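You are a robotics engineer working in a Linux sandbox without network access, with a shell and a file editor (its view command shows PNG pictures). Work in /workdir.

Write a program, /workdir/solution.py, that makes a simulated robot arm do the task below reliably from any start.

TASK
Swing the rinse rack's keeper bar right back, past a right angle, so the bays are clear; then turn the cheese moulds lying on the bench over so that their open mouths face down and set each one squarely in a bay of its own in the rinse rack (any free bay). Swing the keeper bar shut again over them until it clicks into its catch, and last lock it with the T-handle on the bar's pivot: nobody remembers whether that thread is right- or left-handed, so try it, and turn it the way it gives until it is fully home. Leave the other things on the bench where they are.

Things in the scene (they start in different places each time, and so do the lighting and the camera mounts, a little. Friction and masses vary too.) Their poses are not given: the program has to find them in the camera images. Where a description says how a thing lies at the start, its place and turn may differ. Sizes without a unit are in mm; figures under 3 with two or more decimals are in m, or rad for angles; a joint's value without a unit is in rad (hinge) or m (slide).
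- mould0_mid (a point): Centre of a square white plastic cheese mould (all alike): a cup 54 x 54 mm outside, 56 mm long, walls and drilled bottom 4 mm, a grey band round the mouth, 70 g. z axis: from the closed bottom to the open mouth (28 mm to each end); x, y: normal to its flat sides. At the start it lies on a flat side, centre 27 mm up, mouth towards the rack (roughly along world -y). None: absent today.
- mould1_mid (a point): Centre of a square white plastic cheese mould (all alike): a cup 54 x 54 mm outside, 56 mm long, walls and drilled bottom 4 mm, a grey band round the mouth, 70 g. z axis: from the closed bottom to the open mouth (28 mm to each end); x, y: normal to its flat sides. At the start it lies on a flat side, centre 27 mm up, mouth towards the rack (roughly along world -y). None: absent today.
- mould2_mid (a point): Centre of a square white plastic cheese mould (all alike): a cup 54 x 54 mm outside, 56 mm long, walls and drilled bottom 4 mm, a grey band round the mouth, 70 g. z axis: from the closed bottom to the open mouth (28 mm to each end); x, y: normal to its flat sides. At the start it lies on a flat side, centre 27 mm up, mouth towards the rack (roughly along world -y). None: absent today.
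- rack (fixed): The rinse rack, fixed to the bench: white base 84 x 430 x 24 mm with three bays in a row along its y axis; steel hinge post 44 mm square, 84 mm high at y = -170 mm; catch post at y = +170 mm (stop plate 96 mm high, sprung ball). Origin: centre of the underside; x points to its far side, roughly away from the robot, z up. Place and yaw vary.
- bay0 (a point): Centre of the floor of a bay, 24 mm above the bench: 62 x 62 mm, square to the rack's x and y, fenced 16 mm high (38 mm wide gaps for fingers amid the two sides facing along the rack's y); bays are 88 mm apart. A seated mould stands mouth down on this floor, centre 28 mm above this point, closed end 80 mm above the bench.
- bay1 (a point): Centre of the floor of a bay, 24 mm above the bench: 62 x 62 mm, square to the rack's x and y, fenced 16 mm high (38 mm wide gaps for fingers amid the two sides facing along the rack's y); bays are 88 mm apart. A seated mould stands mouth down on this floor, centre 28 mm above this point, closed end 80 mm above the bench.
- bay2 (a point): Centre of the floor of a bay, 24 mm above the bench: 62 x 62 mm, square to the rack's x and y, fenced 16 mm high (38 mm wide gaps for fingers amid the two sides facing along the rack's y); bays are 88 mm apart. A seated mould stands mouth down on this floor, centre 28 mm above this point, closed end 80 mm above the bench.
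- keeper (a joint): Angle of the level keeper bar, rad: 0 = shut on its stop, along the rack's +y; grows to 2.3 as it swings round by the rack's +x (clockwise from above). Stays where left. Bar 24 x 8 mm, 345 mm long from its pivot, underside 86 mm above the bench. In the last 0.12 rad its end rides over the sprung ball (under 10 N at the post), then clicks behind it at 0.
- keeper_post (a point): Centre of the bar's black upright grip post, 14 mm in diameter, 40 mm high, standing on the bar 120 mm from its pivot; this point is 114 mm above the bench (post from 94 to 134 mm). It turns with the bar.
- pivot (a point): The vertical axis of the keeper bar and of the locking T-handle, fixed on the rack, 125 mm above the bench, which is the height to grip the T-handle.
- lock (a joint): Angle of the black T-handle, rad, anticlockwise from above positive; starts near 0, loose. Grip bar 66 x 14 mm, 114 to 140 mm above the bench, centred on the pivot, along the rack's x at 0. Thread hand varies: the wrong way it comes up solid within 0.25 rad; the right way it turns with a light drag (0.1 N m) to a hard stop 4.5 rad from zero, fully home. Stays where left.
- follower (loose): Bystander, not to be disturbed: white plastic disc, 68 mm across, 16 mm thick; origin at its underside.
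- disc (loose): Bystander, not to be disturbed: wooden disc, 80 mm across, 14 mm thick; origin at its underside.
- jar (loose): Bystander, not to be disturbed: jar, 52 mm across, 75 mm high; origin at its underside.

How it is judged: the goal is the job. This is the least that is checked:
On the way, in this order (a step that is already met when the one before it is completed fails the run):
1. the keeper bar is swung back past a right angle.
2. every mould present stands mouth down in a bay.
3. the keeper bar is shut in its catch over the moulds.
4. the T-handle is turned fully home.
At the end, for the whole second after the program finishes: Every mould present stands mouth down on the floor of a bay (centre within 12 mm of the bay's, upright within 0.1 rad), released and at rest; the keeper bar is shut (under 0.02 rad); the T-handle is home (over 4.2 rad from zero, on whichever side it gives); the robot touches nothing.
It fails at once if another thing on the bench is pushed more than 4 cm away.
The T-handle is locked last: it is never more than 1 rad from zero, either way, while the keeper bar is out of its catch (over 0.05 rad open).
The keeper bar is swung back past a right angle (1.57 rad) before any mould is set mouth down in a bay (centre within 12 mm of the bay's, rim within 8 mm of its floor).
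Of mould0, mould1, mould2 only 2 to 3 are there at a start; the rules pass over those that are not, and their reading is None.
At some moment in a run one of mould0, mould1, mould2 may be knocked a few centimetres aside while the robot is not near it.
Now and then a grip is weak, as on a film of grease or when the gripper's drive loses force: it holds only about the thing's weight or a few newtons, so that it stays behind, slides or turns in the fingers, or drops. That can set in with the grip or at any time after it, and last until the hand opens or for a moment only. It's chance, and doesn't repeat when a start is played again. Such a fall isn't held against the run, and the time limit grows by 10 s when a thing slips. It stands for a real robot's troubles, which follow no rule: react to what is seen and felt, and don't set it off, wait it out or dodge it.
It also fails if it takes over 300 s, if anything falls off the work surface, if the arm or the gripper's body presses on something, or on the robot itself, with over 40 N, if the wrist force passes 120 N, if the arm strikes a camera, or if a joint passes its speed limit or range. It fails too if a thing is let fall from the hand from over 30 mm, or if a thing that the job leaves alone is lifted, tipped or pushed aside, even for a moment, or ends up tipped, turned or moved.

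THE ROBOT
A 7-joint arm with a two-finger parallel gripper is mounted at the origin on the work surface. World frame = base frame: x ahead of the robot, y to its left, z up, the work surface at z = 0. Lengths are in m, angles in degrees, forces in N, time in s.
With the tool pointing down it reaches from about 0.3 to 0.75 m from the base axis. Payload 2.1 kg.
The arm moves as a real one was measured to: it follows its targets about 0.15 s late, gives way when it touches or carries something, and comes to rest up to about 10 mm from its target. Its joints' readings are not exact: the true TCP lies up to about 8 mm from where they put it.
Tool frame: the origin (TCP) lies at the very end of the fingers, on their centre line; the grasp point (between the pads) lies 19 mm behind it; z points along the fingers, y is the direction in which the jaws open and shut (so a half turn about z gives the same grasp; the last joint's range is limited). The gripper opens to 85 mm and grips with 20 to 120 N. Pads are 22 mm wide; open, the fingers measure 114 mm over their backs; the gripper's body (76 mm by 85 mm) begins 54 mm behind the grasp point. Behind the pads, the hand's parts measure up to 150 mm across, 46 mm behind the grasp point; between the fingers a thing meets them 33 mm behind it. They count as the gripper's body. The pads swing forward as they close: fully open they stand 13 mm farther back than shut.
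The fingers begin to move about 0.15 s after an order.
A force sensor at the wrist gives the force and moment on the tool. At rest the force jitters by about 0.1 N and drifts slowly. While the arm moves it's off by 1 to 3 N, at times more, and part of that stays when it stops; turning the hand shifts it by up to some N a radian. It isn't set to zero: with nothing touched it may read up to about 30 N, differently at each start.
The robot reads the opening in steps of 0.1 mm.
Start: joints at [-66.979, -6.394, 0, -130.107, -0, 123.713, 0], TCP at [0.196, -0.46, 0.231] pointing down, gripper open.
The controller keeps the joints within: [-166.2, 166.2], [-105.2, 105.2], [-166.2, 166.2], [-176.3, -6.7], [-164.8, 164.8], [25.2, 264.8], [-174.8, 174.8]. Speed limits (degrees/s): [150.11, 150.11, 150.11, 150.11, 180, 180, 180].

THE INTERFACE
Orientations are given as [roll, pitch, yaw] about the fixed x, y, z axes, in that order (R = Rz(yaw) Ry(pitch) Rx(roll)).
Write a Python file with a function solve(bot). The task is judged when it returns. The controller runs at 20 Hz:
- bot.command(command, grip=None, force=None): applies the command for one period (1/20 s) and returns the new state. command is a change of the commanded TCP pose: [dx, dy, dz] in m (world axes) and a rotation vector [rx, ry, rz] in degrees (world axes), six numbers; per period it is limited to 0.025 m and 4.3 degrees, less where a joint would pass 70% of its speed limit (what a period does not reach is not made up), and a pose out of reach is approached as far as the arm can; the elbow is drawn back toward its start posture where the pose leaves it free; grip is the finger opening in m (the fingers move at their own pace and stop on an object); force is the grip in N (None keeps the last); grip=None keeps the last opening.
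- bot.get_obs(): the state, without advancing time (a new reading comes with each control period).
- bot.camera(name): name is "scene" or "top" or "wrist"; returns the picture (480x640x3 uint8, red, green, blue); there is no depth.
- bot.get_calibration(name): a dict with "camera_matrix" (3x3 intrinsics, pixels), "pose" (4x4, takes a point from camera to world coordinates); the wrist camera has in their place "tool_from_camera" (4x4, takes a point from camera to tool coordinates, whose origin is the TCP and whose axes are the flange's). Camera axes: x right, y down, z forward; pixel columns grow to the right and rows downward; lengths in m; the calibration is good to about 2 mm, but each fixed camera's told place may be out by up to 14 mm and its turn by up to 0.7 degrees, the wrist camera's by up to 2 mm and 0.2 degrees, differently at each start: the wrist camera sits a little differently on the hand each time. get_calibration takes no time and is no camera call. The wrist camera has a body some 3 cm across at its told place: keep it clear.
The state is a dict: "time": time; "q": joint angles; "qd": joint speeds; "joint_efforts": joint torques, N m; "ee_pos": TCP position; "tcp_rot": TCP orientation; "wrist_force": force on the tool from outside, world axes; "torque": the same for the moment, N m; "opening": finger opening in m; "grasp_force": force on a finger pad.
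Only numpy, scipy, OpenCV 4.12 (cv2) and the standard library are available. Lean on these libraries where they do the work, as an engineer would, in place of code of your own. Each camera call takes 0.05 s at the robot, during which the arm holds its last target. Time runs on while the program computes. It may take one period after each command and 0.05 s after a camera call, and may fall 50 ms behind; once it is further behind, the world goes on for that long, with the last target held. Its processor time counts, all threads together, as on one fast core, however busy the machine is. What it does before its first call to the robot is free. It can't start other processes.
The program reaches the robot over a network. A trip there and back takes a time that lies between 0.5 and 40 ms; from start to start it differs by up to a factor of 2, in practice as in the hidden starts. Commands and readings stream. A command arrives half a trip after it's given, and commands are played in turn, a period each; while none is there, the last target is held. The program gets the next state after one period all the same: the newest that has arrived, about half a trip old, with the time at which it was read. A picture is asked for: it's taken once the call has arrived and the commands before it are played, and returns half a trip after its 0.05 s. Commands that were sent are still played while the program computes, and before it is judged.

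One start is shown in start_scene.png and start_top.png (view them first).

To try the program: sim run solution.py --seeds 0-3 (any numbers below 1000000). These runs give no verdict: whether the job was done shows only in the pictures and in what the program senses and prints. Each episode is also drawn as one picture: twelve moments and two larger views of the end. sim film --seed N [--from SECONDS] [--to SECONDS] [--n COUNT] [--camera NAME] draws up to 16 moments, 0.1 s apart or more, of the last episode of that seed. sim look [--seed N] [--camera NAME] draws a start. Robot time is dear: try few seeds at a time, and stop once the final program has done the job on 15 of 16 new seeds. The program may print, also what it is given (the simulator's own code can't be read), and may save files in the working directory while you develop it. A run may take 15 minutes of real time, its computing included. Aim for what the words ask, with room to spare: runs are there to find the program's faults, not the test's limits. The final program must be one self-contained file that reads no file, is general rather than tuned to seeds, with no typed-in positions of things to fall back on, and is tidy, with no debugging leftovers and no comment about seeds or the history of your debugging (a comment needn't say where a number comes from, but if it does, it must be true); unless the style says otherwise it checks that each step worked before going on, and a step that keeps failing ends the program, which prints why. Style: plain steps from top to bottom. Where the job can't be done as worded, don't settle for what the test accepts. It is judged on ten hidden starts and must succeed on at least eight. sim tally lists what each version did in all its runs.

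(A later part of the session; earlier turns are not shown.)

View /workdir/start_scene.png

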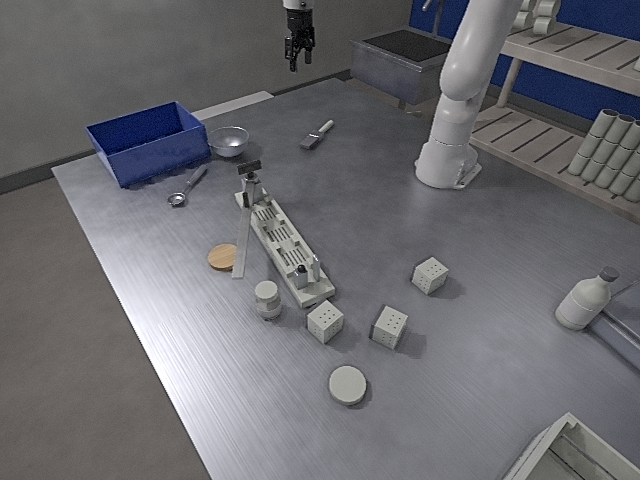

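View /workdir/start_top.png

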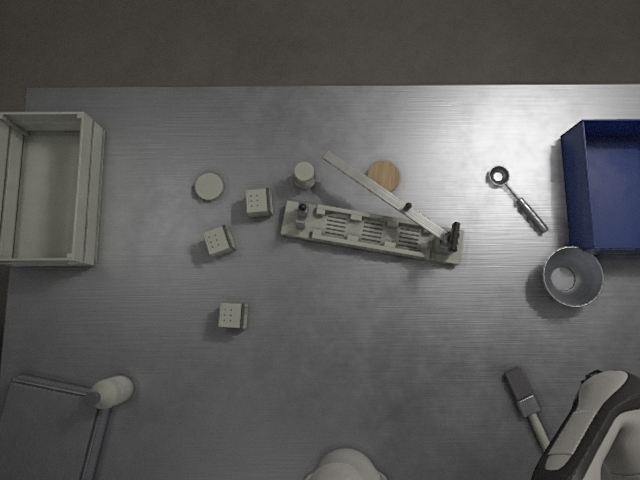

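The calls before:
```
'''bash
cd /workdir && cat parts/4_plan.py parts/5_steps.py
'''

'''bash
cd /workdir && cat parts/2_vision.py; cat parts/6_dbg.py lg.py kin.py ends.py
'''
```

```text
# ---------------------------------------------------------------- room to move

MAX_LEAN = 57 * DEG          # at which the hand and its camera still clear the bench
SURVEYED_Y = 0.54            # the hand does not lean out beyond this, where the bench is unknown


def hand_points(opening):
    """Points on the outside of the fingers, the gripper's body, the wrist and the camera."""
    back, tip = opening / 2 + 0.0145, -pad_setback(opening)
    outline = np.array([(opening / 2, tip), (back, tip), (back, tip - 0.033), (back + 0.018, tip - 0.048), (0.073, -0.11)])
    side = np.vstack([np.linspace(a, b, 6) for a, b in zip(outline, outline[1:])])
    fingers = [(x, sign * y, z) for x in (-0.013, 0, 0.013) for sign in (-1, 1) for y, z in side]
    a = np.arange(16) * np.pi / 8
    body = [(r * np.cos(t), max(r, 0.043) * np.sin(t), z) for t in a
            for r, z in ((0.038, -0.073), (0.038, -0.1), (0.04, -0.13), (0.045, -0.17), (0.05, -0.21), (0.055, -0.26))]
    return np.vstack([fingers, body, grid(*[(-0.016, 0.016)] * 3) + (-0.069, 0, -0.143)])


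def gap(points, solids):
    """Least distance from points to solids: (frame, half sizes, rounding of the upright edges)."""
    least = np.inf
    for T, half, rounding in solids:
        out = abs((points - T[:3, 3]) @ T[:3, :3]) - half + (rounding, rounding, 0)
        side = np.hypot(*np.maximum(out[:, :2], 0).T) + np.minimum(out[:, :2].max(1), 0) - rounding
        top = out[:, 2]
        least = min(least, np.min(np.hypot(np.maximum(side, 0), np.maximum(top, 0)) + np.minimum(np.maximum(side, top), 0)))
    return least


def block(T, x, y, half_x, half_y, height, rounding=0.0):
    """A solid standing at (x, y) in frame T."""
    return T @ frame((x, y, 0)), np.array([half_x, half_y, height]), rounding


class Scene:
    """What is known of the bench."""

    def __init__(self):
        self.rack = None
        self.keeper = 0.0
        self.bays = []
        self.moulds = []         # not counting the one in the hand
        self.bystanders = []

    @property
    def bench(self):
        """Height of the bench as the arm's readings have it."""
        return self.bays[1][2, 3] - BAY_FLOOR if self.bays else self.rack[2, 3]

    @property
    def pivot(self):
        """Frame of the pivot at bench height; the nearest bay gives it best, once measured."""
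        if self.bays:
            return self.bays[0] @ frame((0, PIVOT_Y - BAY_Y[0], -BAY_FLOOR))
        return self.rack @ frame(Y * PIVOT_Y)

    def solids(self, without=None):
        bar = self.pivot @ frame(rotvec=-Z * self.keeper)
        return [block(self.rack, 0, 0, 0.042, 0.215, BAY_FLOOR),
                block(self.rack, 0, 0, 0.041, 0.141, BAY_FLOOR + FENCE),
                block(self.rack, 0.008, -PIVOT_Y, 0.03, 0.013, 0.097),              # catch
                block(self.pivot, 0, 0, 0.024, 0.024, 0.105),                       # hinge post
                block(self.pivot, 0, 0, 0.034, 0.012, 0.14),                        # T-handle
                block(bar, 0, 0.172, 0.012, 0.174, 0.094),
                block(bar, 0, POST_RADIUS, 0.008, 0.008, 0.134),
                *self.bystanders, *((mould, MOULD_HALF, 0.0) for mould in self.moulds if mould is not without)]

    def room(self, poses, points, without=None):
        """Least clearance of points in the tool frame over these poses, with flat things anywhere on the bench."""
        points = np.vstack([apply(tool_frame(pose), points) for pose in poses])
        return min(gap(points, self.solids(without)), points[:, 2].min() - self.bench - 0.016)

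    def update(self, view, expected=()):
        """Take over the moulds that a picture shows resting on the bench or the rack, and return them."""
        seen = []
        for mould in find_moulds(view, [*expected, *self.moulds]):
            corners = apply(inv(self.rack) @ mould, MOULD_POINTS)
            over_rack = np.any(np.all(abs(corners[:, :2]) < (0.045, 0.215), axis=1))
            if not -0.02 < corners[:, 2].min() < (0.085 if over_rack else 0.022):
                continue
            known = nearest(self.moulds, mould, 0.014)
            if known is not None and self.seated(known) and mould[2, 2] < -np.cos(10 * DEG):
                mould = known                                   # it was seen better from straight above
            seen.append(levelled(mould) if abs(mould[2, :3]).max() > np.cos(5 * DEG) else mould)
        strangers = [mould for mould in seen if nearest(self.moulds, mould, 0.06) is None]
        for mould in seen:
            self.forget(mould)
        # A mould that has left its place in plain view while a new one shows nearby was knocked there.
        self.moulds = [mould for mould in self.moulds
                       if nearest(strangers, mould, 0.12) is None or not view.sees(mould[:3, 3])] + seen
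        return seen

    def forget(self, mould):
        known = nearest(self.moulds, mould, 0.06)
        self.moulds = [other for other in self.moulds if other is not known]

    def seated(self, mould):
        offsets = [apply(inv(bay), mould[:3, 3]) - Z * MOULD_HALF[2] for bay in self.bays]
        return mould[2, 2] < -np.cos(5 * DEG) and any(np.all(abs(offset) < 0.008) for offset in offsets)

    def free_bay(self):
        """An empty bay; the one beside the T-handle is used last."""
        free = [bay for bay in self.bays if nearest(self.moulds, bay @ frame(Z * MOULD_HALF[2]), 0.066) is None]
        return free[-1] if free else None


def nearest(frames, T, within):
    near = [other for other in frames if distance(other, T) < within]
    return min(near, key=lambda other: distance(other, T), default=None)


def plan_grasp(scene, mould, may_lean):
    """The cost, hand pose and opening that get a mould to its bay in the fewest grasps, with room to spare.

    The angle from the fingers to the mouth decides what can follow: at 0 the mould goes into a
    bay, up to MAX_LEAN it can be stood mouth down, and otherwise it can be laid on its side.
    """
    x, y, mouth = mould[:3, :3].T
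    ways = [(jaw, Rotation.from_rotvec(jaw * sign * angle).apply(mouth), grasps_left)
            for jaw in (x, -x, y, -y) for sign in (1, -1)
            for angle, grasps_left in ((0, 0), (MAX_LEAN / 2, 1), (MAX_LEAN, 1), (np.pi / 2, 2),
                                       (np.pi / 2 + MAX_LEAN / 2, 2), (np.pi / 2 + MAX_LEAN, 2))]
    ways += [(jaw, along, 2.3) for jaw in (mouth, -mouth) for along in (x, -x, y, -y)]
    options = []
    for (jaw, along, grasps_left), opening in itertools.product(ways, (0.078, 0.067)):
        lean = np.arccos(np.clip(-along[2], -1, 1))
        if lean > 40 * DEG:
            continue
        T = frame(mould[:3, 3])
        T[:3, :3] = np.c_[np.cross(jaw, along), jaw, along]
        pose, points = hand_pose(T), hand_points(opening)
        room = scene.room([pose], points, without=mould)
        low = apply(T, points)
        leans_out = abs(low[low[:, 2] < 0.14, 1]).max() > SURVEYED_Y
        cost = (grasps_left + 0.3 * lean + 0.1 * abs(pose[5] - np.pi / 2) + 400 * max(0.007 - room, 0) - 20 * opening
                + 2 * (lean > 20 * DEG and (leans_out or not may_lean)))
        if room > -0.002:
            options.append((cost, pose, opening))
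    for cost, pose, opening in sorted(options, key=lambda option: option[0]):
        if reachable(pose) and reachable(at_height(pose, pose[2] + 0.08)):
            return cost, pose, opening
    return np.inf, None, None


def plan_set_down(scene, held, now):
    """A hand pose that stands the held mould flat in the open, ready for its next grasp."""
    mouth = held[:3, 2]
    if abs(mouth[1]) > 0.7:                                     # held by its two ends
        pitch = wrap(np.arctan2(held[0, 0], held[2, 0]), np.pi / 2)
    else:
        angle = np.arctan2(mouth[0], mouth[2])
        pitch = angle - np.sign(angle) * np.pi / 2 * np.ceil(max(abs(angle) - MAX_LEAN - 6 * DEG, 0) / (np.pi / 2))
    hand = hand_points(0.078)
    options = []
    for radius, bearing, yaw in grid((0.36, 0.4, 0.44, 0.48), np.arange(0, 51, 5) * DEG, np.arange(-120, 151, 15) * DEG):
        pose = np.array([radius * np.cos(bearing), radius * np.sin(bearing), 0, 0, pitch, yaw])
        mould = tool_frame(pose) @ held
        pose[2] = scene.bench - apply(mould, MOULD_POINTS)[:, 2].min()
        mould[2, 3] += pose[2]
        if abs(mould[2, 2]) < 0.7 and abs(mould[1, 2]) < 0.85:
            continue                                            # on its side, it must lie across the arm's reach
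        way = np.linalg.norm(pose[:2] - now[:2]) + np.linalg.norm(pose[:2] - scene.rack[:2, 3])
        cost = way + 0.1 * abs(yaw - now[5]) + 0.1 * abs(yaw - np.pi / 2) + 0.15 * (radius < 0.38) + 0.3 * mould[1, 2]
        options.append((cost, pose, mould))
    options.sort(key=lambda option: option[0])
    solids = scene.solids()
    for elbow_room in (0.055, 0.03):
        for _, pose, mould in options:
            if (gap(apply(mould, MOULD_POINTS), solids) > elbow_room and gap(apply(tool_frame(pose), hand), solids) > 0.02
                    and reachable(pose) and reachable(at_height(pose, 0.12))):
                return pose
    raise Failure("there is no free place on the bench to turn a mould over")


def travel(arm, scene, pose, held=None):
    """Go up, across and down to a pose, no higher than needed. Returns False if a held mould is lost."""
    points = hand_points(arm.grip if held is None else arm.opening)
    if held is not None:
        points = np.vstack([points, apply(held, MOULD_POINTS)])
    start = arm.goal
    for z in np.arange(0.11 if held is None else 0.075, 0.26, 0.02) + scene.bench:
        over = at_height(start, max(z, start[2])), at_height(pose, max(z, pose[2]))
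        if scene.room(np.linspace(*over, 20), points) > 0.018:
            break
    for stage in (*over, pose):
        arm.go(stage)
        if held is not None and not arm.holding:
            return False
    return True


# ---------------------------------------------------------------- the keeper bar

def rack_viewpoint(rack):
    return upright(apply(rack, (0.1, -0.06, 0.22)), heading(rack))


def locate_rack(arm, scene):
    calibration = arm.bot.get_calibration("top")
    guess = find_rack(View(arm.bot.camera("top"), np.array(calibration["camera_matrix"]), np.array(calibration["pose"])))
    arm.go(rack_viewpoint(guess))
    view = arm.look()
    scene.rack = refine_rack(view, guess, 0.032, LEVEL)
    scene.keeper = find_keeper(view, scene.rack)
    say(arm, f"rack at {scene.rack[:3, 3].round(3)}, keeper at {scene.keeper:.2f} rad")


def look_at_keeper(arm, scene):
    arm.grip = 0.085
    arm.go(rack_viewpoint(scene.rack))
    scene.keeper = find_keeper(arm.look(), scene.rack)
    say(arm, f"keeper at {scene.keeper:.3f} rad")


def swing_keeper(arm, scene, goal):
    """Take the bar by its post, swing it to `goal`, and see where it stays. Zero means into the catch."""
    def on_post(angle):
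        return upright(apply(scene.pivot @ frame(rotvec=-Z * angle), (0, POST_RADIUS, 0.11)),
                       heading(scene.pivot) + np.pi / 2 - max(angle, 0))

    def swing(start, end, rate, force):
        rest = arm.force
        return arm.follow(lambda s: on_post(start + s * (end - start)), abs(end - start) / rate,
                          lambda: np.linalg.norm(arm.force - rest) > force)

    arm.grip = 0.05
    travel(arm, scene, at_height(on_post(scene.keeper), scene.bench + 0.16))
    if arm.creep(on_post(scene.keeper), speed=0.06, force=10):
        arm.fingers(0, force=30)
        if arm.opening > 0.008:
            near = max(goal, min(0.2, scene.keeper))
            if swing(scene.keeper, near, 0.8, force=30) and goal == 0:
                swing(near, -0.25, 0.25, force=15)              # over the ball and up against the stop
            arm.wait()
            arm.relax()
        arm.fingers(0.05)
    arm.go(at_height(arm.goal, scene.bench + 0.16), speed=0.15)
    look_at_keeper(arm, scene)


def open_keeper(arm, scene):
    for _ in range(TRIES):
        swing_keeper(arm, scene, KEEPER_OPEN)
        if scene.keeper > KEEPER_OPEN - 0.2:
            return
    raise Failure("the keeper bar does not swing back")


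def shut_keeper(arm, scene):
    for _ in range(TRIES):
        swing_keeper(arm, scene, 0)
        if scene.keeper < KEEPER_SHUT:
            return
    raise Failure("the keeper bar does not click into its catch")


# ---------------------------------------------------------------- the moulds

# Where the hand stops for the wrist camera to cover the bench.
SWEEP = ((0.54, 0.05), (0.7, 0.12), (0.62, 0.3), (0.48, 0.36), (0.34, 0.36), (0.38, 0.12))
WIDE_SWEEP = ((0.4, -0.25), (0.58, -0.25), (0.7, -0.08), (0.72, 0.2), (0.55, 0.45),
              (0.38, 0.5), (0.26, 0.28), (0.48, 0.2), (0.42, -0.05))


def survey(arm, scene, stops):
    """Sweep the wrist camera over the bench, noting the moulds. Returns the pictures."""
    arm.grip = 0.085
    views = []
    arm.go(at_height(arm.goal, max(arm.goal[2], 0.2)))
    for x, y in stops:
        arm.go(upright((x, y, 0.27), 0))
        views.append(arm.look())
        scene.update(views[-1])
    return views


def locate_bystanders(scene, views):
    """The jar and the bottle: the two things among the moulds that are tall enough to be in the hand's way."""
    bench = frame(Z * scene.bench)
    x, y, score = find_round(views, [(scene.bench + 0.075, 0.023)], (-0.15, 0.45))
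    if score > 0.3:
        scene.bystanders.append(block(bench, x, y, 0.03, 0.03, 0.079, rounding=0.03))
    rings = [(scene.bench + z, radius) for z, radius in ((0.158, 0.0135), (0.146, 0.0135), (0.092, 0.03), (0, 0.03))]
    x, y, score = find_round(views, rings, (0.33, 0.65))
    if score > 0.19:
        scene.bystanders += [block(bench, x, y, r, r, height, rounding=r) for r, height in ((0.036, 0.125), (0.02, 0.168))]


def locate_bays(arm, scene):
    """Measure each bay from the pose in which it will be loaded, so that the arm's errors cancel."""
    arm.grip = 0.066
    bays = []
    for y in BAY_Y:
        pose = upright(apply(scene.rack, (0, y, 0.085)), heading(scene.rack) + np.pi / 2)
        if bays:
            arm.go(pose, speed=0.15)
        else:
            travel(arm, scene, pose)
        bays.append(levelled(refine_rack(arm.look(), scene.rack, 0.008, FREE) @ frame((0, y, BAY_FLOOR))))
        print("   bay", apply(inv(scene.rack), bays[-1][:3, 3]), (heading(bays[-1]) - heading(scene.rack)) / DEG)  #DBG
    scene.bays = bays


def inspect(arm, scene, mould, yaw):
    """Look at a mould from above, twice if need be. Returns its frame, or None if it is not there."""
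    arm.grip = 0.085
    for pose in (upright(mould[:3, 3] + Z * 0.11, yaw), upright(mould[:3, 3] + (0.02, 0, 0.17), yaw - np.pi / 3)):
        travel(arm, scene, pose)
        scene.forget(mould)
        found = nearest(scene.update(arm.look(), [mould]), mould, 0.07)
        if found is not None:
            return found
    return None


def in_hand(arm, held):
    """Frame of the gripped mould in the tool frame; None if it is gone, `held` if the camera cannot tell."""
    if not arm.holding:
        return None
    view = arm.look()
    mould = nearest(find_moulds(view, [arm.tool @ held]), arm.tool, 0.045)
    if mould is None:
        print("   not seen in hand")  #DBG
        return held
    quarter_turns = [inv(arm.tool) @ mould @ frame(rotvec=Z * k * np.pi / 2) for k in range(4)]
    return max(quarter_turns, key=lambda T: np.sum(T[:3, :3] * held[:3, :3]))


def slipped(held, before, shift, turn):
    change = difference(held, before)
    print("   in hand", (change[:3] * 1000).round(1), (change[3:] / DEG).round(1))  #DBG
    return np.linalg.norm(change[:3]) > shift or np.linalg.norm(change[3:]) > turn


def lower(arm, depth):
    """Lower the hand until it meets something."""
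    arm.wait()
    rest = arm.force[2]
    arm.creep(at_height(arm.goal, arm.goal[2] - depth), speed=0.035, force=14, stop=lambda: arm.force[2] - rest > 5)


def let_go(arm, scene, held, opening):
    """Open the fingers, note where the mould should now be, and lift the hand off it."""
    scene.moulds.append(arm.tool @ held)
    arm.fingers(opening)
    arm.go(at_height(arm.goal, arm.goal[2] + 0.06), speed=0.15)


def pick(arm, scene, mould, may_lean):
    """Grasp a mould and lift it a little. Returns its frame in the tool frame, or None."""
    pose = None
    for _ in range(4):
        looked_from, (_, pose, opening) = pose, plan_grasp(scene, mould, may_lean)
        if pose is None:
            say(arm, "a mould lies where the hand cannot get hold of it")
            return None
        arm.grip = opening
        if looked_from is not None and np.all(abs(pose - looked_from) < np.repeat((0.015, 0.2), 3)):
            break
        travel(arm, scene, at_height(pose, pose[2] + 0.07))
        mould = nearest(scene.update(arm.look()), mould, 0.04)
        if mould is None:
            return None
    else:
        return None
    print("   grasp", pose[:3].round(4), (pose[3:] / DEG).round(), arm.grip)  #DBG
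    arm.go(at_height(pose, pose[2] + 0.07), speed=0.1)
    if not arm.creep(pose, speed=0.06, force=8):
        say(arm, "the hand touched something on its way down")
        arm.go(at_height(arm.goal, pose[2] + 0.07), speed=0.1)
        return None
    arm.wait()
    print("   at", difference(arm.tool, tool_frame(pose))[:3] * 1000)  #DBG
    planned = inv(arm.tool) @ mould
    arm.fingers(0, force=50)
    scene.forget(mould)
    arm.go(at_height(pose, pose[2] + 0.028), speed=0.1)
    held = in_hand(arm, planned)
    if held is not None and arm.state["grasp_force"] > 25 and not slipped(held, planned, 0.012, 15 * DEG):
        return held
    say(arm, "the grip is weak or the mould slipped as it was lifted")
    if held is not None:
        lower(arm, 0.035)
    arm.fingers(opening)
    arm.go(at_height(arm.goal, pose[2] + 0.07), speed=0.1)
    scene.moulds.append(mould)
    return None


def put_on_bench(arm, scene, held):
    """Stand the held mould on the bench, turned as far towards mouth down as the hand can. False if it is lost."""
    for _ in range(TRIES):
        pose = plan_set_down(scene, held, arm.goal)
        print("   set down", pose[:3].round(4), (pose[3:] / DEG).round())  #DBG
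        if not travel(arm, scene, at_height(pose, pose[2] + 0.02), held):
            return False
        before, held = held, in_hand(arm, held)
        if held is None:
            return False
        if not slipped(held, before, 0.008, 10 * DEG):
            break
        say(arm, "the mould moved in the fingers")
    lower(arm, 0.04)
    let_go(arm, scene, held, 0.08)
    return True


def bay_pose(bay, held):
    """The hand pose at which the held mould stands in the bay."""
    flipped = bay @ frame(Z * MOULD_HALF[2], X * np.pi)
    poses = [hand_pose(flipped @ frame(rotvec=Z * k * np.pi / 2) @ inv(held)) for k in range(4)]
    return min(poses, key=lambda pose: abs(pose[5] - heading(bay) - np.pi / 2))


def put_in_bay(arm, scene, held, bay):
    """Lower the held mould into a bay, or back onto the bench if it will not go in. False if it is lost."""
    above = FENCE + 0.03
    for nudge in ((0, 0), (0, 0), (0.003, 0.003), (-0.003, -0.003), (0.003, -0.003), (-0.003, 0.003)):
        target = bay @ frame((*nudge, 0))
        pose = bay_pose(target, held)
        if distance(arm.tool, tool_frame(pose)) > 0.06 and not travel(arm, scene, at_height(pose, pose[2] + above), held):
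            return False
        held = in_hand(arm, held)
        if held is None:
            return False
        if held[2, 2] < np.cos(12 * DEG) or np.linalg.norm(held[:3, 3]) > 0.014:
            say(arm, "the mould moved in the fingers")
            break
        pose = bay_pose(target, held)
        arm.go(at_height(pose, pose[2] + above), speed=0.05)
        lower(arm, above + 0.012)
        print("   insert", (difference(arm.tool, tool_frame(pose))[:3] * 1000).round(1), (pose[3:] / DEG).round(1))  #DBG
        if arm.tool[2, 3] - pose[2] < FENCE / 2:
            let_go(arm, scene, held, 0.067)
            return True
        say(arm, "the mould caught on the bay's fence")
        arm.go(at_height(arm.goal, pose[2] + above), speed=0.05)
    return put_on_bench(arm, scene, held)


def recheck_bays(arm, scene):
    """Look over the rack once more. Returns whether the moulds all still stand in their bays."""
    count = len(scene.moulds)
    travel(arm, scene, upright(apply(scene.rack, (0.04, 0, 0.18)), heading(scene.rack)))
    seen = scene.update(arm.look())
    for mould in [mould for mould in scene.moulds if nearest(seen, mould, 0.001) is None]:
        inspect(arm, scene, mould, np.pi / 2)
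    return len(scene.moulds) == count and all(map(scene.seated, scene.moulds))


def load_moulds(arm, scene):
    """Move moulds one grasp at a time until a look round finds all of them seated."""
    count, searches, misses = 2, 0, 0
    for _ in range(30):
        count = min(max(count, len(scene.moulds)), len(scene.bays))
        loose = [mould for mould in scene.moulds if not scene.seated(mould)]
        if not loose:
            if len(scene.moulds) >= count and (count == len(scene.bays) or searches > 0):
                if recheck_bays(arm, scene):
                    return
            elif searches < TRIES:
                survey(arm, scene, WIDE_SWEEP if searches % 2 else SWEEP)
                searches += 1
            else:
                raise Failure("a mould is missing and cannot be found")
            continue

        # The easiest and nearest mould goes first, but one astray on the rack before any other.
        may_lean = misses < 2
        mould = min(loose, key=lambda T: (plan_grasp(scene, T, may_lean)[0] + distance(T, arm.tool)
                                          - 3 * (T[2, 3] > scene.bench + 0.04)))
        mould = inspect(arm, scene, mould, np.pi / 2)
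        if mould is None or scene.seated(mould):
            continue
        held = pick(arm, scene, mould, may_lean)
        misses = misses + 1 if held is None else 0
        if misses > TRIES:
            raise Failure("a mould cannot be picked up")
        if held is None:
            continue

        bay = scene.free_bay() if held[2, 2] > np.cos(12 * DEG) else None
        released = put_on_bench(arm, scene, held) if bay is None else put_in_bay(arm, scene, held, bay)
        if released:
            mould = inspect(arm, scene, scene.moulds[-1], arm.goal[5])
            if mould is not None and scene.seated(mould):  #DBG
                print("   offset", (apply(inv(nearest(scene.bays, mould, 0.05)), mould[:3, 3]) * 1000).round(1))  #DBG
            say(arm, "mould seated" if mould is not None and scene.seated(mould) else "mould set down")
        else:
            say(arm, "the mould fell out of the hand")
            survey(arm, scene, SWEEP)
    raise Failure("the moulds do not end up in their bays")


# ---------------------------------------------------------------- the lock

def turn_handle(arm, by, rate, free_torque):
    """Turn the gripped handle. Returns how far it went and whether it came up solid."""
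    start, solid = arm.goal[5] + wrap(hand_pose(arm.tool)[5] - arm.goal[5]), False
    twists = deque(maxlen=7)

    def resisted():
        # The reading drifts as the hand turns; a stop makes it rise sharply.
        nonlocal solid
        twists.append((free_torque - arm.torque[2]) * np.sign(by))
        solid = twists[-1] > 1.6 or (twists[-1] > 0.7 and twists[-1] - twists[0] > 0.45)
        return solid or arm.opening > 0.022

    arm.move(arm.goal + by * np.eye(6)[5], speed=0.1, force=30, turn=rate, stop=resisted)
    arm.wait()
    print("   turn", by, arm.goal[5] - start, solid, arm.torque[2] - free_torque, arm.opening)  #DBG
    return arm.goal[5] + wrap(hand_pose(arm.tool)[5] - arm.goal[5]) - start, solid


def lock(arm, scene):
    """Try the thread one way, then turn the handle home the way it gives, in strokes."""
    phases = ((0.6, 0.45), (LOCK_HOME - 0.3, 1.2), (LOCK_HOME + 0.4, 0.35))     # up to this angle, at this rate
    centre, clear = apply(scene.pivot, Z * 0.115), scene.bench + 0.165
    bearing, yaw_at_zero = np.arctan2(centre[1], centre[0]), heading(scene.pivot)
    arm.grip = 0.06
    travel(arm, scene, at_height(upright(centre, yaw_at_zero), clear))
    angle, way = find_handle(arm.look(), scene.pivot, 0), 1
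    for _ in range(2 * TRIES):
        # Of the two grips half a turn apart, take the one that leaves the wrist room for the rest.
        middle = bearing - (way * min(LOCK_HOME - abs(angle), np.pi) / 2 if abs(angle) > 0.5 else 0)
        grip = upright(centre, middle + wrap(yaw_at_zero + angle - middle, np.pi))
        arm.go(at_height(grip, clear))
        solid = False
        if arm.creep(grip, speed=0.05, force=10):
            free_torque = arm.torque[2]
            arm.fingers(0, force=80)
            for _ in range(6):
                goal, rate = next((phase for phase in phases if phase[0] > way * angle + 0.15), phases[-1])
                stroke = min(goal - way * angle, 160 * DEG - way * (arm.goal[5] - bearing))
                if stroke < 0.1 or not 0.008 < arm.opening < 0.022:
                    break
                turned, solid = turn_handle(arm, way * stroke, rate, free_torque)
                angle += turned
                if solid and way * angle > 0.5:
                    break
                if solid:
                    say(arm, "the thread does not give that way")
                    way = -way
            arm.fingers(0.06 if arm.opening < 0.03 else 0.085)
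        arm.go(at_height(arm.goal, clear), speed=0.15)
        angle = find_handle(arm.look(), scene.pivot, angle)
        say(arm, f"T-handle at {angle:.2f} rad" + (", solid" if solid else ""))
        if solid and abs(angle) > LOCK_HOME - 0.15:
            return
    raise Failure("the T-handle does not turn home")


# ---------------------------------------------------------------- the job

def solve(bot):
    arm, scene = Arm(bot), Scene()
    try:
        locate_rack(arm, scene)
        open_keeper(arm, scene)
        locate_bays(arm, scene)
        locate_bystanders(scene, survey(arm, scene, SWEEP))
        say(arm, f"{len(scene.moulds)} moulds found")
        load_moulds(arm, scene)
        shut_keeper(arm, scene)
        lock(arm, scene)
        look_at_keeper(arm, scene)
        if scene.keeper > KEEPER_SHUT:
            raise Failure("the keeper bar left its catch while the handle was turned")
        say(arm, f"done: {len(scene.moulds)} moulds seated, keeper shut, T-handle home")
    except Failure as failure:
        say(arm, f"stopped: {failure}")
```

```text
# ---------------------------------------------------------------- vision

class View:
    """A picture with the pose of its camera. Wrist pictures also know where the fingers are."""

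    def __init__(self, picture, K, camera, tool=None, opening=0.0):
        grey = cv2.cvtColor(picture, cv2.COLOR_RGB2GRAY).astype(np.float32)
        self.log = np.log(cv2.GaussianBlur(grey, (0, 0), 0.7) + 8)
        self.K, self.camera, self.tool, self.opening = K, camera, tool, opening
        self.matrix = K @ inv(camera)[:3]

    def project(self, points):
        p = apply(self.matrix, points)
        return p[..., :2] / np.maximum(p[..., 2:], 1e-3)

    def sample(self, pixels):
        return cv2.remap(self.log, np.float32(pixels), None, cv2.INTER_LINEAR, borderMode=cv2.BORDER_REPLICATE)

    def sees(self, points):
        """Which points are inside the picture and not behind the hand."""
        pixels = self.project(points)
        seen = np.all((pixels > 6) & (pixels < np.array(self.log.shape[::-1]) - 6), axis=-1)
        if self.tool is None:
            return seen
        eye = apply(inv(self.tool), self.camera[:3, 3])
        ray = apply(inv(self.tool), points) - eye
        near, far = (eye + ray * np.minimum((x - eye[0]) / np.maximum(ray[..., :1], 1e-6), 1) for x in (-0.012, 0.012))
        behind_pads = (near[..., 0] > -0.0121) & (near[..., 2] < 0.002 - pad_setback(self.opening))
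        finger = behind_pads & (np.minimum(abs(far[..., 1]), 1.2 * abs(near[..., 1])) > self.opening / 2 - 0.003)
        return seen & ~finger & (ray[..., 0] < 0.85 * ray[..., 2])

    def plan_view(self, points):
        """The picture resampled at an array of world points, and which of them it sees."""
        return self.sample(self.project(points)), self.sees(points)


# An edge model has one row per sample: point, tangent, outward normal of its face, and a flag
# that is 1 if the side to the left of the tangent is known to be the darker one.

def edge(start, end, normal, dark_left, count):
    start, end = np.array(start, float), np.array(end, float)
    points = np.linspace(start, end, 2 * count + 1)[1::2]
    return np.c_[points, np.tile(np.r_[(end - start) / np.linalg.norm(end - start), normal, dark_left], (count, 1))]


def rectangle(centre, half_x, half_y, dark_inside, counts):
    corners = centre + np.array([[-1, -1, 0], [1, -1, 0], [1, 1, 0], [-1, 1, 0]]) * [half_x, half_y, 0]
    return np.vstack([edge(corners[i - 1], corners[i], Z, dark_inside, counts[i % 2]) for i in range(4)])


def hole(centre):
    a = np.arange(6) * np.pi / 3
    radial = np.c_[np.cos(a), np.sin(a), 0 * a]
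    return np.c_[centre + 0.0018 * radial, np.cross(Z, radial), np.tile(np.r_[Z, 1], (6, 1))]


def placed(T, model):
    R = T[:3, :3].T
    return np.c_[apply(T, model[:, :3]), model[:, 3:6] @ R, model[:, 6:9] @ R, model[:, 9]]


# Each face of a mould is drawn in a frame of its own; a side's y axis points to the mouth.
SIDE_FACE = frame((0, -0.027, 0), X * np.pi / 2)
BOTTOM_FACE = frame((0, 0, -0.028), X * np.pi)
SIDE_HOLES = grid((-0.012, 0, 0.012), (-0.016, -0.002), (0,))
BOTTOM_HOLES = grid((-0.012, 0, 0.012), (-0.012, 0, 0.012), (0,))
BAND = 0.0005                # the grey band stands this much proud of the sides
SIDE_EDGES = np.vstack([*(edge((x, -0.028, 0), (x, 0.02, 0), Z, 0, 8) for x in (-0.027, 0.027)),
                        edge((-0.027, -0.028, 0), (0.027, -0.028, 0), Z, 0, 8),
                        edge((-0.027, 0.02, BAND), (0.027, 0.02, BAND), Z, 1, 12),
                        edge((-0.027, 0.028, BAND), (0.027, 0.028, BAND), Z, 0, 8), *map(hole, SIDE_HOLES)])
BOTTOM_EDGES = np.vstack([rectangle(np.zeros(3), 0.027, 0.027, 0, (8, 8)), *map(hole, BOTTOM_HOLES)])
MOULD_POINTS = grid(*[np.linspace(-1, 1, 4)] * 3) * MOULD_HALF
MOULD_EDGES = np.vstack([*(placed(frame(rotvec=Z * k * np.pi / 2) @ SIDE_FACE, SIDE_EDGES) for k in range(4)),
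                         placed(BOTTOM_FACE, BOTTOM_EDGES), rectangle(Z * 0.028, 0.027 + BAND, 0.027 + BAND, 0, (8, 8))])

SLOTS = grid(np.arange(-2, 3) * 0.01, BAY_Y, (BAY_FLOOR,))      # five dark drain slots in each bay
RACK_EDGES = np.vstack([*(rectangle(slot, 0.002, 0.023, 1, (6, 1)) for slot in SLOTS),
                        rectangle(Z * BAY_FLOOR, 0.042, 0.215, 0, (10, 10))])

# The keeper bar and the T-handle are drawn in the frame of the pivot, at angle zero.
BAR_EDGES = np.vstack([edge((x, 0.05, 0.094), (x, 0.34, 0.094), Z, 0, 40) for x in (-0.012, 0.012)])
POST_TOP = grid(np.linspace(-0.004, 0.004, 5), POST_RADIUS + np.linspace(-0.004, 0.004, 5), (0.133,))
HANDLE_TOP = grid(np.linspace(-0.029, 0.029, 12), (-0.004, 0, 0.004), (0.138,))

SC = []  #DBG
# What a fit may change, as rows of [shift, turn] in world axes.
FREE = np.eye(6)
LEVEL = FREE[[0, 1, 2, 5]]


def match_edges(view, T, model, reach):
    """Search across each visible edge sample of a model at T for the edge in the picture.

    Returns the samples' world points, their normals in the picture, and the offset in pixels
    and the contrast of what was found.
    """
    model = placed(T, model)
    to_eye = view.camera[:3, 3] - model[:, :3]
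    facing = np.sum(to_eye * model[:, 6:9], 1) > 0.2 * np.linalg.norm(to_eye, axis=1)
    model = model[facing & view.sees(model[:, :3])]
    if len(model) < 20:
        return None
    pixels = view.project(model[:, :3])
    tangent = view.project(model[:, :3] + 1e-4 * model[:, 3:6]) - pixels
    normal = tangent[:, ::-1] * [1, -1] / np.linalg.norm(tangent, axis=1, keepdims=True)
    s = np.arange(-reach - 1, reach + 1.1, 0.5)
    profile = view.sample(pixels[:, None] + s[:, None] * normal[:, None])
    slope, s = profile[:, :-2] - profile[:, 2:], s[1:-1]
    slope = np.where(model[:, 9:] > 0, slope, abs(slope))
    left, middle, right = slope[:, :-2], slope[:, 1:-1], slope[:, 2:]
    peaks = np.where((middle >= left) & (middle > right), middle, 0)
    k = np.argmax(peaks * np.exp(-(s[1:-1] / reach) ** 2), axis=1)
    left, middle, right, contrast = (a[np.arange(len(k)), k] for a in (left, middle, right, peaks))
    offset = s[1:-1][k] + 0.25 * (right - left) / np.maximum(2 * middle - left - right, 1e-6)
    return model[:, :3], normal, np.where(contrast > 0, offset, 0), contrast


def fit_edges(view, T, model, freedoms, reaches):
    """Move frame T along the given freedoms until the model's edges lie on the picture's.

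    Returns the frame and the share of the visible samples that agree with the picture.
    """
    for reach in reaches:
        found = match_edges(view, T, model, reach)
        if found is None:
            return T, 0.0
        points, normal, offset, contrast = found
        nudged = points + 1e-5 * (freedoms[:, None, :3] + np.cross(freedoms[:, None, 3:], points - T[:3, 3]))
        J = np.sum((view.project(nudged) - view.project(points)) * normal, -1).T / 1e-5
        step = np.zeros(len(freedoms))
        for scale in (reach, reach / 2, reach / 4, reach / 4):
            w = np.sqrt(np.clip(contrast, 0, 0.1) / (1 + ((offset - J @ step) / scale) ** 2))
            step = np.linalg.lstsq(J * w[:, None], offset * w, rcond=1e-4)[0]
        T = displaced(T, step @ freedoms)
    found = match_edges(view, T, model, 2)
    if found is None:
        return T, 0.0
    _, _, offset, contrast = found
    tolerance = np.clip(0.0006 * view.K[0, 0] / distance(T, view.camera), 0.8, 1.5)
    return T, np.sum((abs(offset) < tolerance) & (contrast > 0.025)) / (len(offset) + 10)


def find_dots(view):
    """Centres of the small dark spots in a picture."""
    depth = cv2.morphologyEx(view.log, cv2.MORPH_BLACKHAT, np.ones((15, 15), np.uint8))
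    core = (depth > 0.09) & (depth > 0.5 * cv2.dilate(depth, np.ones((5, 5), np.uint8)))
    _, _, stats, centres = cv2.connectedComponentsWithStats(core.astype(np.uint8))
    longer, area = stats[:, 2:4].max(1), stats[:, 4]
    compact = (area >= 3) & (longer <= 15) & (area > 0.2 * longer ** 2)
    if not compact.any():
        return np.empty((0, 2))
    centres, radii = centres[compact], longer[compact] / 2 + 1.5
    a = np.arange(16) * np.pi / 8
    around = view.sample(centres[:, None] + radii[:, None, None] * np.c_[np.cos(a), np.sin(a)])
    depth = np.median(around, 1) - view.sample(centres[:, None])[:, 0]
    return centres[(depth > 0.07) & (np.ptp(around, axis=1) < 0.7 * depth)]


def find_hole_grids(dots):
    """All evenly spaced 3 x 2 patterns among the dots, the most regular and largest first."""
    if len(dots) < 6:
        return []
    tree = cKDTree(dots)
    neighbours = dots[tree.query(dots, min(len(dots), 8))[1][:, 1:]] - dots[:, None]
    a, b = np.array(list(itertools.permutations(range(neighbours.shape[1]), 2))).T
    u, v = neighbours[:, a].reshape(-1, 1, 2), neighbours[:, b].reshape(-1, 1, 2)
    cell = (u[..., 1] * v[..., 0] - u[..., 0] * v[..., 1]).ravel()
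    i, j = np.array(list(itertools.product((-1, 0, 1), (0, 1)))).T[:, :, None]
    miss, index = tree.query(np.repeat(dots, len(a), 0)[:, None] + i * u + j * v)
    size = np.sqrt(abs(cell))
    good = np.flatnonzero((cell > 25) & (cell < 2500) & (miss.max(1) < 0.7 + 0.1 * size))
    grids = {frozenset(index[k]): dots[index[k]] for k in good[np.argsort((miss.max(1)[good] + 1) / size[good])]}
    return [pixels for key, pixels in grids.items() if len(key) == 6]


def mould_guesses(view, pixels):
    """Every mould frame that could show a 3 x 2 pattern of holes at these pixels."""
    faces = ((SIDE_FACE, SIDE_HOLES), (BOTTOM_FACE, BOTTOM_HOLES[BOTTOM_HOLES[:, 1] <= 0]))
    for (face, holes), order in itertools.product(faces, (1, -1)):
        _, turns, shifts, errors = cv2.solvePnPGeneric(holes, pixels[::order].copy(), view.K, None, flags=cv2.SOLVEPNP_IPPE)
        for turn, shift, error in zip(turns, shifts, errors):
            if error < 1.0:
                T = view.camera @ frame(shift.ravel(), turn.ravel())
                for guess in (T, levelled(T)):
                    if -0.03 < guess[2, 3] < 0.3:
                        yield guess @ inv(face)


def find_moulds(view, expected=()):
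    """Frames of the moulds in a wrist picture, however they lie or are held."""
    moulds, outlines = [], []

    def keep_best(guesses):
        fits = [fit_edges(view, guess, MOULD_EDGES, FREE, (5, 3)) for guess in guesses]
        if fits:
            T, score = fit_edges(view, max(fits, key=lambda fit: fit[1])[0], MOULD_EDGES, FREE, (3, 2, 2))
            points = apply(T, MOULD_POINTS)
            if score > 0.65 and view.sees(points).mean() > 0.55 and all(distance(T, other) > 0.045 for other in moulds):
                moulds.append(T)
                SC.append((round(score, 2), round(view.sees(points).mean(), 2)))  #DBG
                outlines.append(cv2.convexHull(np.float32(view.project(points))))

    for pixels in find_hole_grids(find_dots(view))[:40]:
        if all(cv2.pointPolygonTest(outline, tuple(pixels.mean(0)), False) < 0 for outline in outlines):
            keep_best(mould_guesses(view, pixels))
    for T in expected:
        keep_best([T])
    return moulds


def find_rack(view):
    """Rough frame of the rack in the overhead picture, by matching its base and slots."""
    def high_pass(image):
        return np.clip(image - cv2.GaussianBlur(image, (0, 0), 4), -0.2, 0.2)

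    xs, ys = np.arange(0.15, 0.85, 0.002), np.arange(-0.5, 0.5, 0.002)
    points = np.stack(np.broadcast_arrays(xs[:, None], ys, BAY_FLOOR), -1)
    image = high_pass(view.plan_view(points)[0])
    drawing = np.zeros((260, 500), np.float32)                  # 1 mm per pixel
    drawing[88:172, 35:465] = 0.3
    for x, y in np.rint(SLOTS[:, :2] * 1000).astype(int) + (130, 250):
        drawing[x - 2:x + 2, y - 23:y + 23] = -0.3
    matches = []
    for yaw in np.arange(-30, 31):
        turned = cv2.warpAffine(drawing, cv2.getRotationMatrix2D((249.5, 129.5), float(yaw), 1), (500, 260))
        template = high_pass(cv2.resize(turned, (250, 130), interpolation=cv2.INTER_AREA))
        _, score, _, (column, row) = cv2.minMaxLoc(cv2.matchTemplate(image, template, cv2.TM_CCORR))
        matches.append((score, xs[row] + 0.129, ys[column] + 0.249, yaw * DEG))
    _, x, y, yaw = max(matches)
    return frame((x, y, 0), Z * yaw)


def refine_rack(view, guess, doubt, freedoms):
    """The rack's frame in a wrist picture. The slots repeat, so the fit starts from several places."""
    starts = grid(np.arange(-doubt, doubt + 1e-6, 0.004), np.arange(-doubt, doubt + 1e-6, 0.008), (0,))
    fits = [fit_edges(view, guess @ frame(start), RACK_EDGES, LEVEL, (6, 3)) for start in starts]
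    rack, score = fit_edges(view, max(fits, key=lambda fit: fit[1])[0], RACK_EDGES, freedoms, (3, 2, 2))
    if score < 0.55:
        raise Failure("the wrist camera does not find the rack")
    return rack


def darkness(view, pivot, body, angles):
    """How much darker than its surroundings the picture is where a black body would be, at each angle."""
    depth = cv2.morphologyEx(view.log, cv2.MORPH_BLACKHAT, np.ones((61, 61), np.uint8))
    points = np.array([apply(pivot @ frame(rotvec=Z * angle), body) for angle in angles])
    values = cv2.remap(depth, np.float32(view.project(points)), None, cv2.INTER_LINEAR) * view.sees(points)
    return np.sort(values, axis=1)[:, :len(body) // 2].mean(1)


def find_keeper(view, rack):
    """The keeper's angle: where the black post and the bar's two edges show together."""
    pivot = rack @ frame(Y * PIVOT_Y)
    angles = -np.arange(-0.06, 2.36, 0.01)
    post = darkness(view, pivot, POST_TOP, angles)
    fits = []
    for angle in angles[post > 0.7 * post.max()]:
        bar = pivot @ frame(rotvec=Z * angle)
        bar, score = fit_edges(view, bar, BAR_EDGES, np.array([np.r_[bar[:3, 0], 0, 0, 0], FREE[5]]), (5, 3, 2))
        if distance(bar, pivot) < 0.005:
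            angle = wrap(heading(rack) - heading(bar))
            fits.append((score * np.interp(angle, -angles, post), angle))
    print("   keeper", post.max(), -angles[np.argmax(post)], np.array(sorted(fits)[::-3]).T)  #DBG
    if not fits or max(fits)[0] < 0.06:
        raise Failure("the wrist camera does not find the keeper bar")
    return max(fits)[1]


def find_handle(view, pivot, expected):
    """The T-handle's angle. It looks alike every half turn, so it is sought around `expected`."""
    angles = expected + np.arange(-1.4, 1.4, 0.02)
    dark = darkness(view, pivot, HANDLE_TOP, angles)
    print("   handle", expected, dark[::7])  #DBG
    if np.ptp(dark) < 0.1:
        raise Failure("the wrist camera does not find the T-handle")
    return np.average(angles, weights=np.maximum(dark - dark.max() + 0.4 * np.ptp(dark), 0))


def find_round(views, rings, y_range):
    """Where the pictures best agree on an upright round thing, given as level rings (height, radius)."""
    xs, ys = np.arange(0.1, 0.85, 0.002), np.arange(*y_range, 0.002)
    z = np.arange(-20, 21)[:, None] * 1j + np.arange(-20, 21)
    votes, looks = 0, 0
    for view, (height, radius) in itertools.product(views, rings):
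        image, seen = view.plan_view(np.stack(np.broadcast_arrays(xs[:, None], ys, height), -1))
        gradient = cv2.Sobel(image, -1, 1, 0) + 1j * cv2.Sobel(image, -1, 0, 1)
        direction = seen * gradient ** 2 / (abs(gradient) ** 2 + 0.2 ** 2)
        ring = np.exp(-(abs(z) - radius / 0.002) ** 2 + 2j * np.angle(z))
        ring = np.complex64(ring / abs(ring).sum())
        votes += cv2.filter2D(direction.real, -1, ring.real) + cv2.filter2D(direction.imag, -1, ring.imag)
        looks += cv2.filter2D(np.float32(seen), -1, abs(ring))
    _, score, _, (column, row) = cv2.minMaxLoc(votes / (looks + 0.5 * len(rings)))
    print("   round", xs[row], ys[column], score, (votes / (looks + 0.5 * len(rings)))[np.hypot(xs[:, None] - xs[row], ys - ys[column]) > .025].max())  #DBG
    return xs[row], ys[column], score




_solve = solve
def solve(bot):
    import pickle, traceback
    np.set_printoptions(precision=4, suppress=True, linewidth=150)
    shots, log = [], []
    cal = {n: bot.get_calibration(n) for n in ('scene', 'top', 'wrist')}
    class P:
        def get_obs(s): return bot.get_obs()
        def get_calibration(s, n): return bot.get_calibration(n)
        def camera(s, n):
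            im = bot.camera(n); shots.append((n, im, bot.get_obs())); return im
        def command(s, c, g=None, f=None):
            o = bot.command(c, g, f); log.append((np.array(c), g, o)); return o
    try:
        _solve(P())
    except Exception:
        print(traceback.format_exc())
    name = 'd/run_%d.pkl' % (abs(cal['top']['pose'][0][3]) * 1e7 % 10000)
    print(name)
    pickle.dump((cal, shots, log), open(name, 'wb'))
import sys,pickle,numpy as np
np.set_printoptions(precision=1,suppress=True,linewidth=200,floatmode='fixed')
cal,shots,log=pickle.load(open(sys.argv[1],'rb'))
a,b,st=float(sys.argv[2]),float(sys.argv[3]),int(sys.argv[4])
C=np.cumsum([l[0] for l in log],0);C[:,:3]+=log[0][2]['ee_pos']
for i,(c,g,o) in enumerate(log):
    if a<=o['time']<=b and i%st==0: print('%.2f'%o['time'],C[i,:3]*1000,o['ee_pos']*1000,o['tcp_rot'],'F',o['wrist_force'],'%.2f'%o['torque'][2],'%.1f %.0f'%(o['opening']*1000,o['grasp_force']),o['q'].round().astype(int))
from dev import *
A=[0,0,0,.0825,-.0825,0,.088];D=[.333,0,.316,0,.384,0,.2804];AL=np.radians([0,-90,90,90,-90,90,90])
def fk(q):
    T=np.eye(4);F=[]
    for i in range(7):
        c,s=np.cos(q[i]),np.sin(q[i]);ca,sa=np.cos(AL[i]),np.sin(AL[i])
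        T=T@np.array([[c,-s,0,A[i]],[s*ca,c*ca,-sa,-sa*D[i]],[s*sa,c*sa,ca,ca*D[i]],[0,0,0,1]]);F.append(T)
    return np.array(F)
def ik(p,pitch,yaw):
    R=Rot.from_euler('xyz',[180,pitch,yaw],degrees=True);b=np.arctan2(p[1],p[0])
    q=np.array([b,.2,0,-2.2,0,2.4,b-np.radians(yaw)])
    for i in range(40):
        F=fk(q);z=F[:,:3,2];J=np.c_[np.cross(z,F[-1,:3,3]-F[:,:3,3]),z].T;J[:,2]=0
        e=np.r_[p-F[-1,:3,3],(R*Rot.from_matrix(F[-1,:3,:3]).inv()).as_rotvec()]
        d=np.linalg.pinv(J,1e-3)@e;q+=d*min(1,.3/abs(d).max())
    return np.degrees(q).round(),round(np.linalg.norm(e),4),F[4,:3,3]
if __name__=='__main__':
  for p in [(.3,.0),(.3,.12),(.36,.05),(.42,.1),(.3,.22)]:
    for yaw in (75,90,105,120): print(p,yaw,*ik(np.r_[p,.03],-57,yaw))
  for p in [(.33,.2),(.33,.4),(.66,.15),(.6,.4)]:
    for yaw in (55,90,125): print(p,yaw,*ik(np.r_[p,.03],33,yaw))
import sys,cv2,glob,subprocess,numpy as np
rows=[]
for s in sys.argv[1:]:
    f=sorted(glob.glob(f'pics/film_*_{s}.png'),key=lambda x:int(x.split('_')[1]))[-1];im=cv2.imread(f)
    st=cv2.resize(cv2.imread(subprocess.run(['sim','look','--seed',s,'--camera','top'],capture_output=True,text=True).stdout.split()[-1]),(600,450),interpolation=cv2.INTER_AREA)
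    rows.append(np.hstack([cv2.putText(st,s,(10,30),0,1,(0,255,255),2),im[675:1125,600:],im[675:1125,:600]]))
cv2.imwrite('m.png',np.vstack(rows))
```

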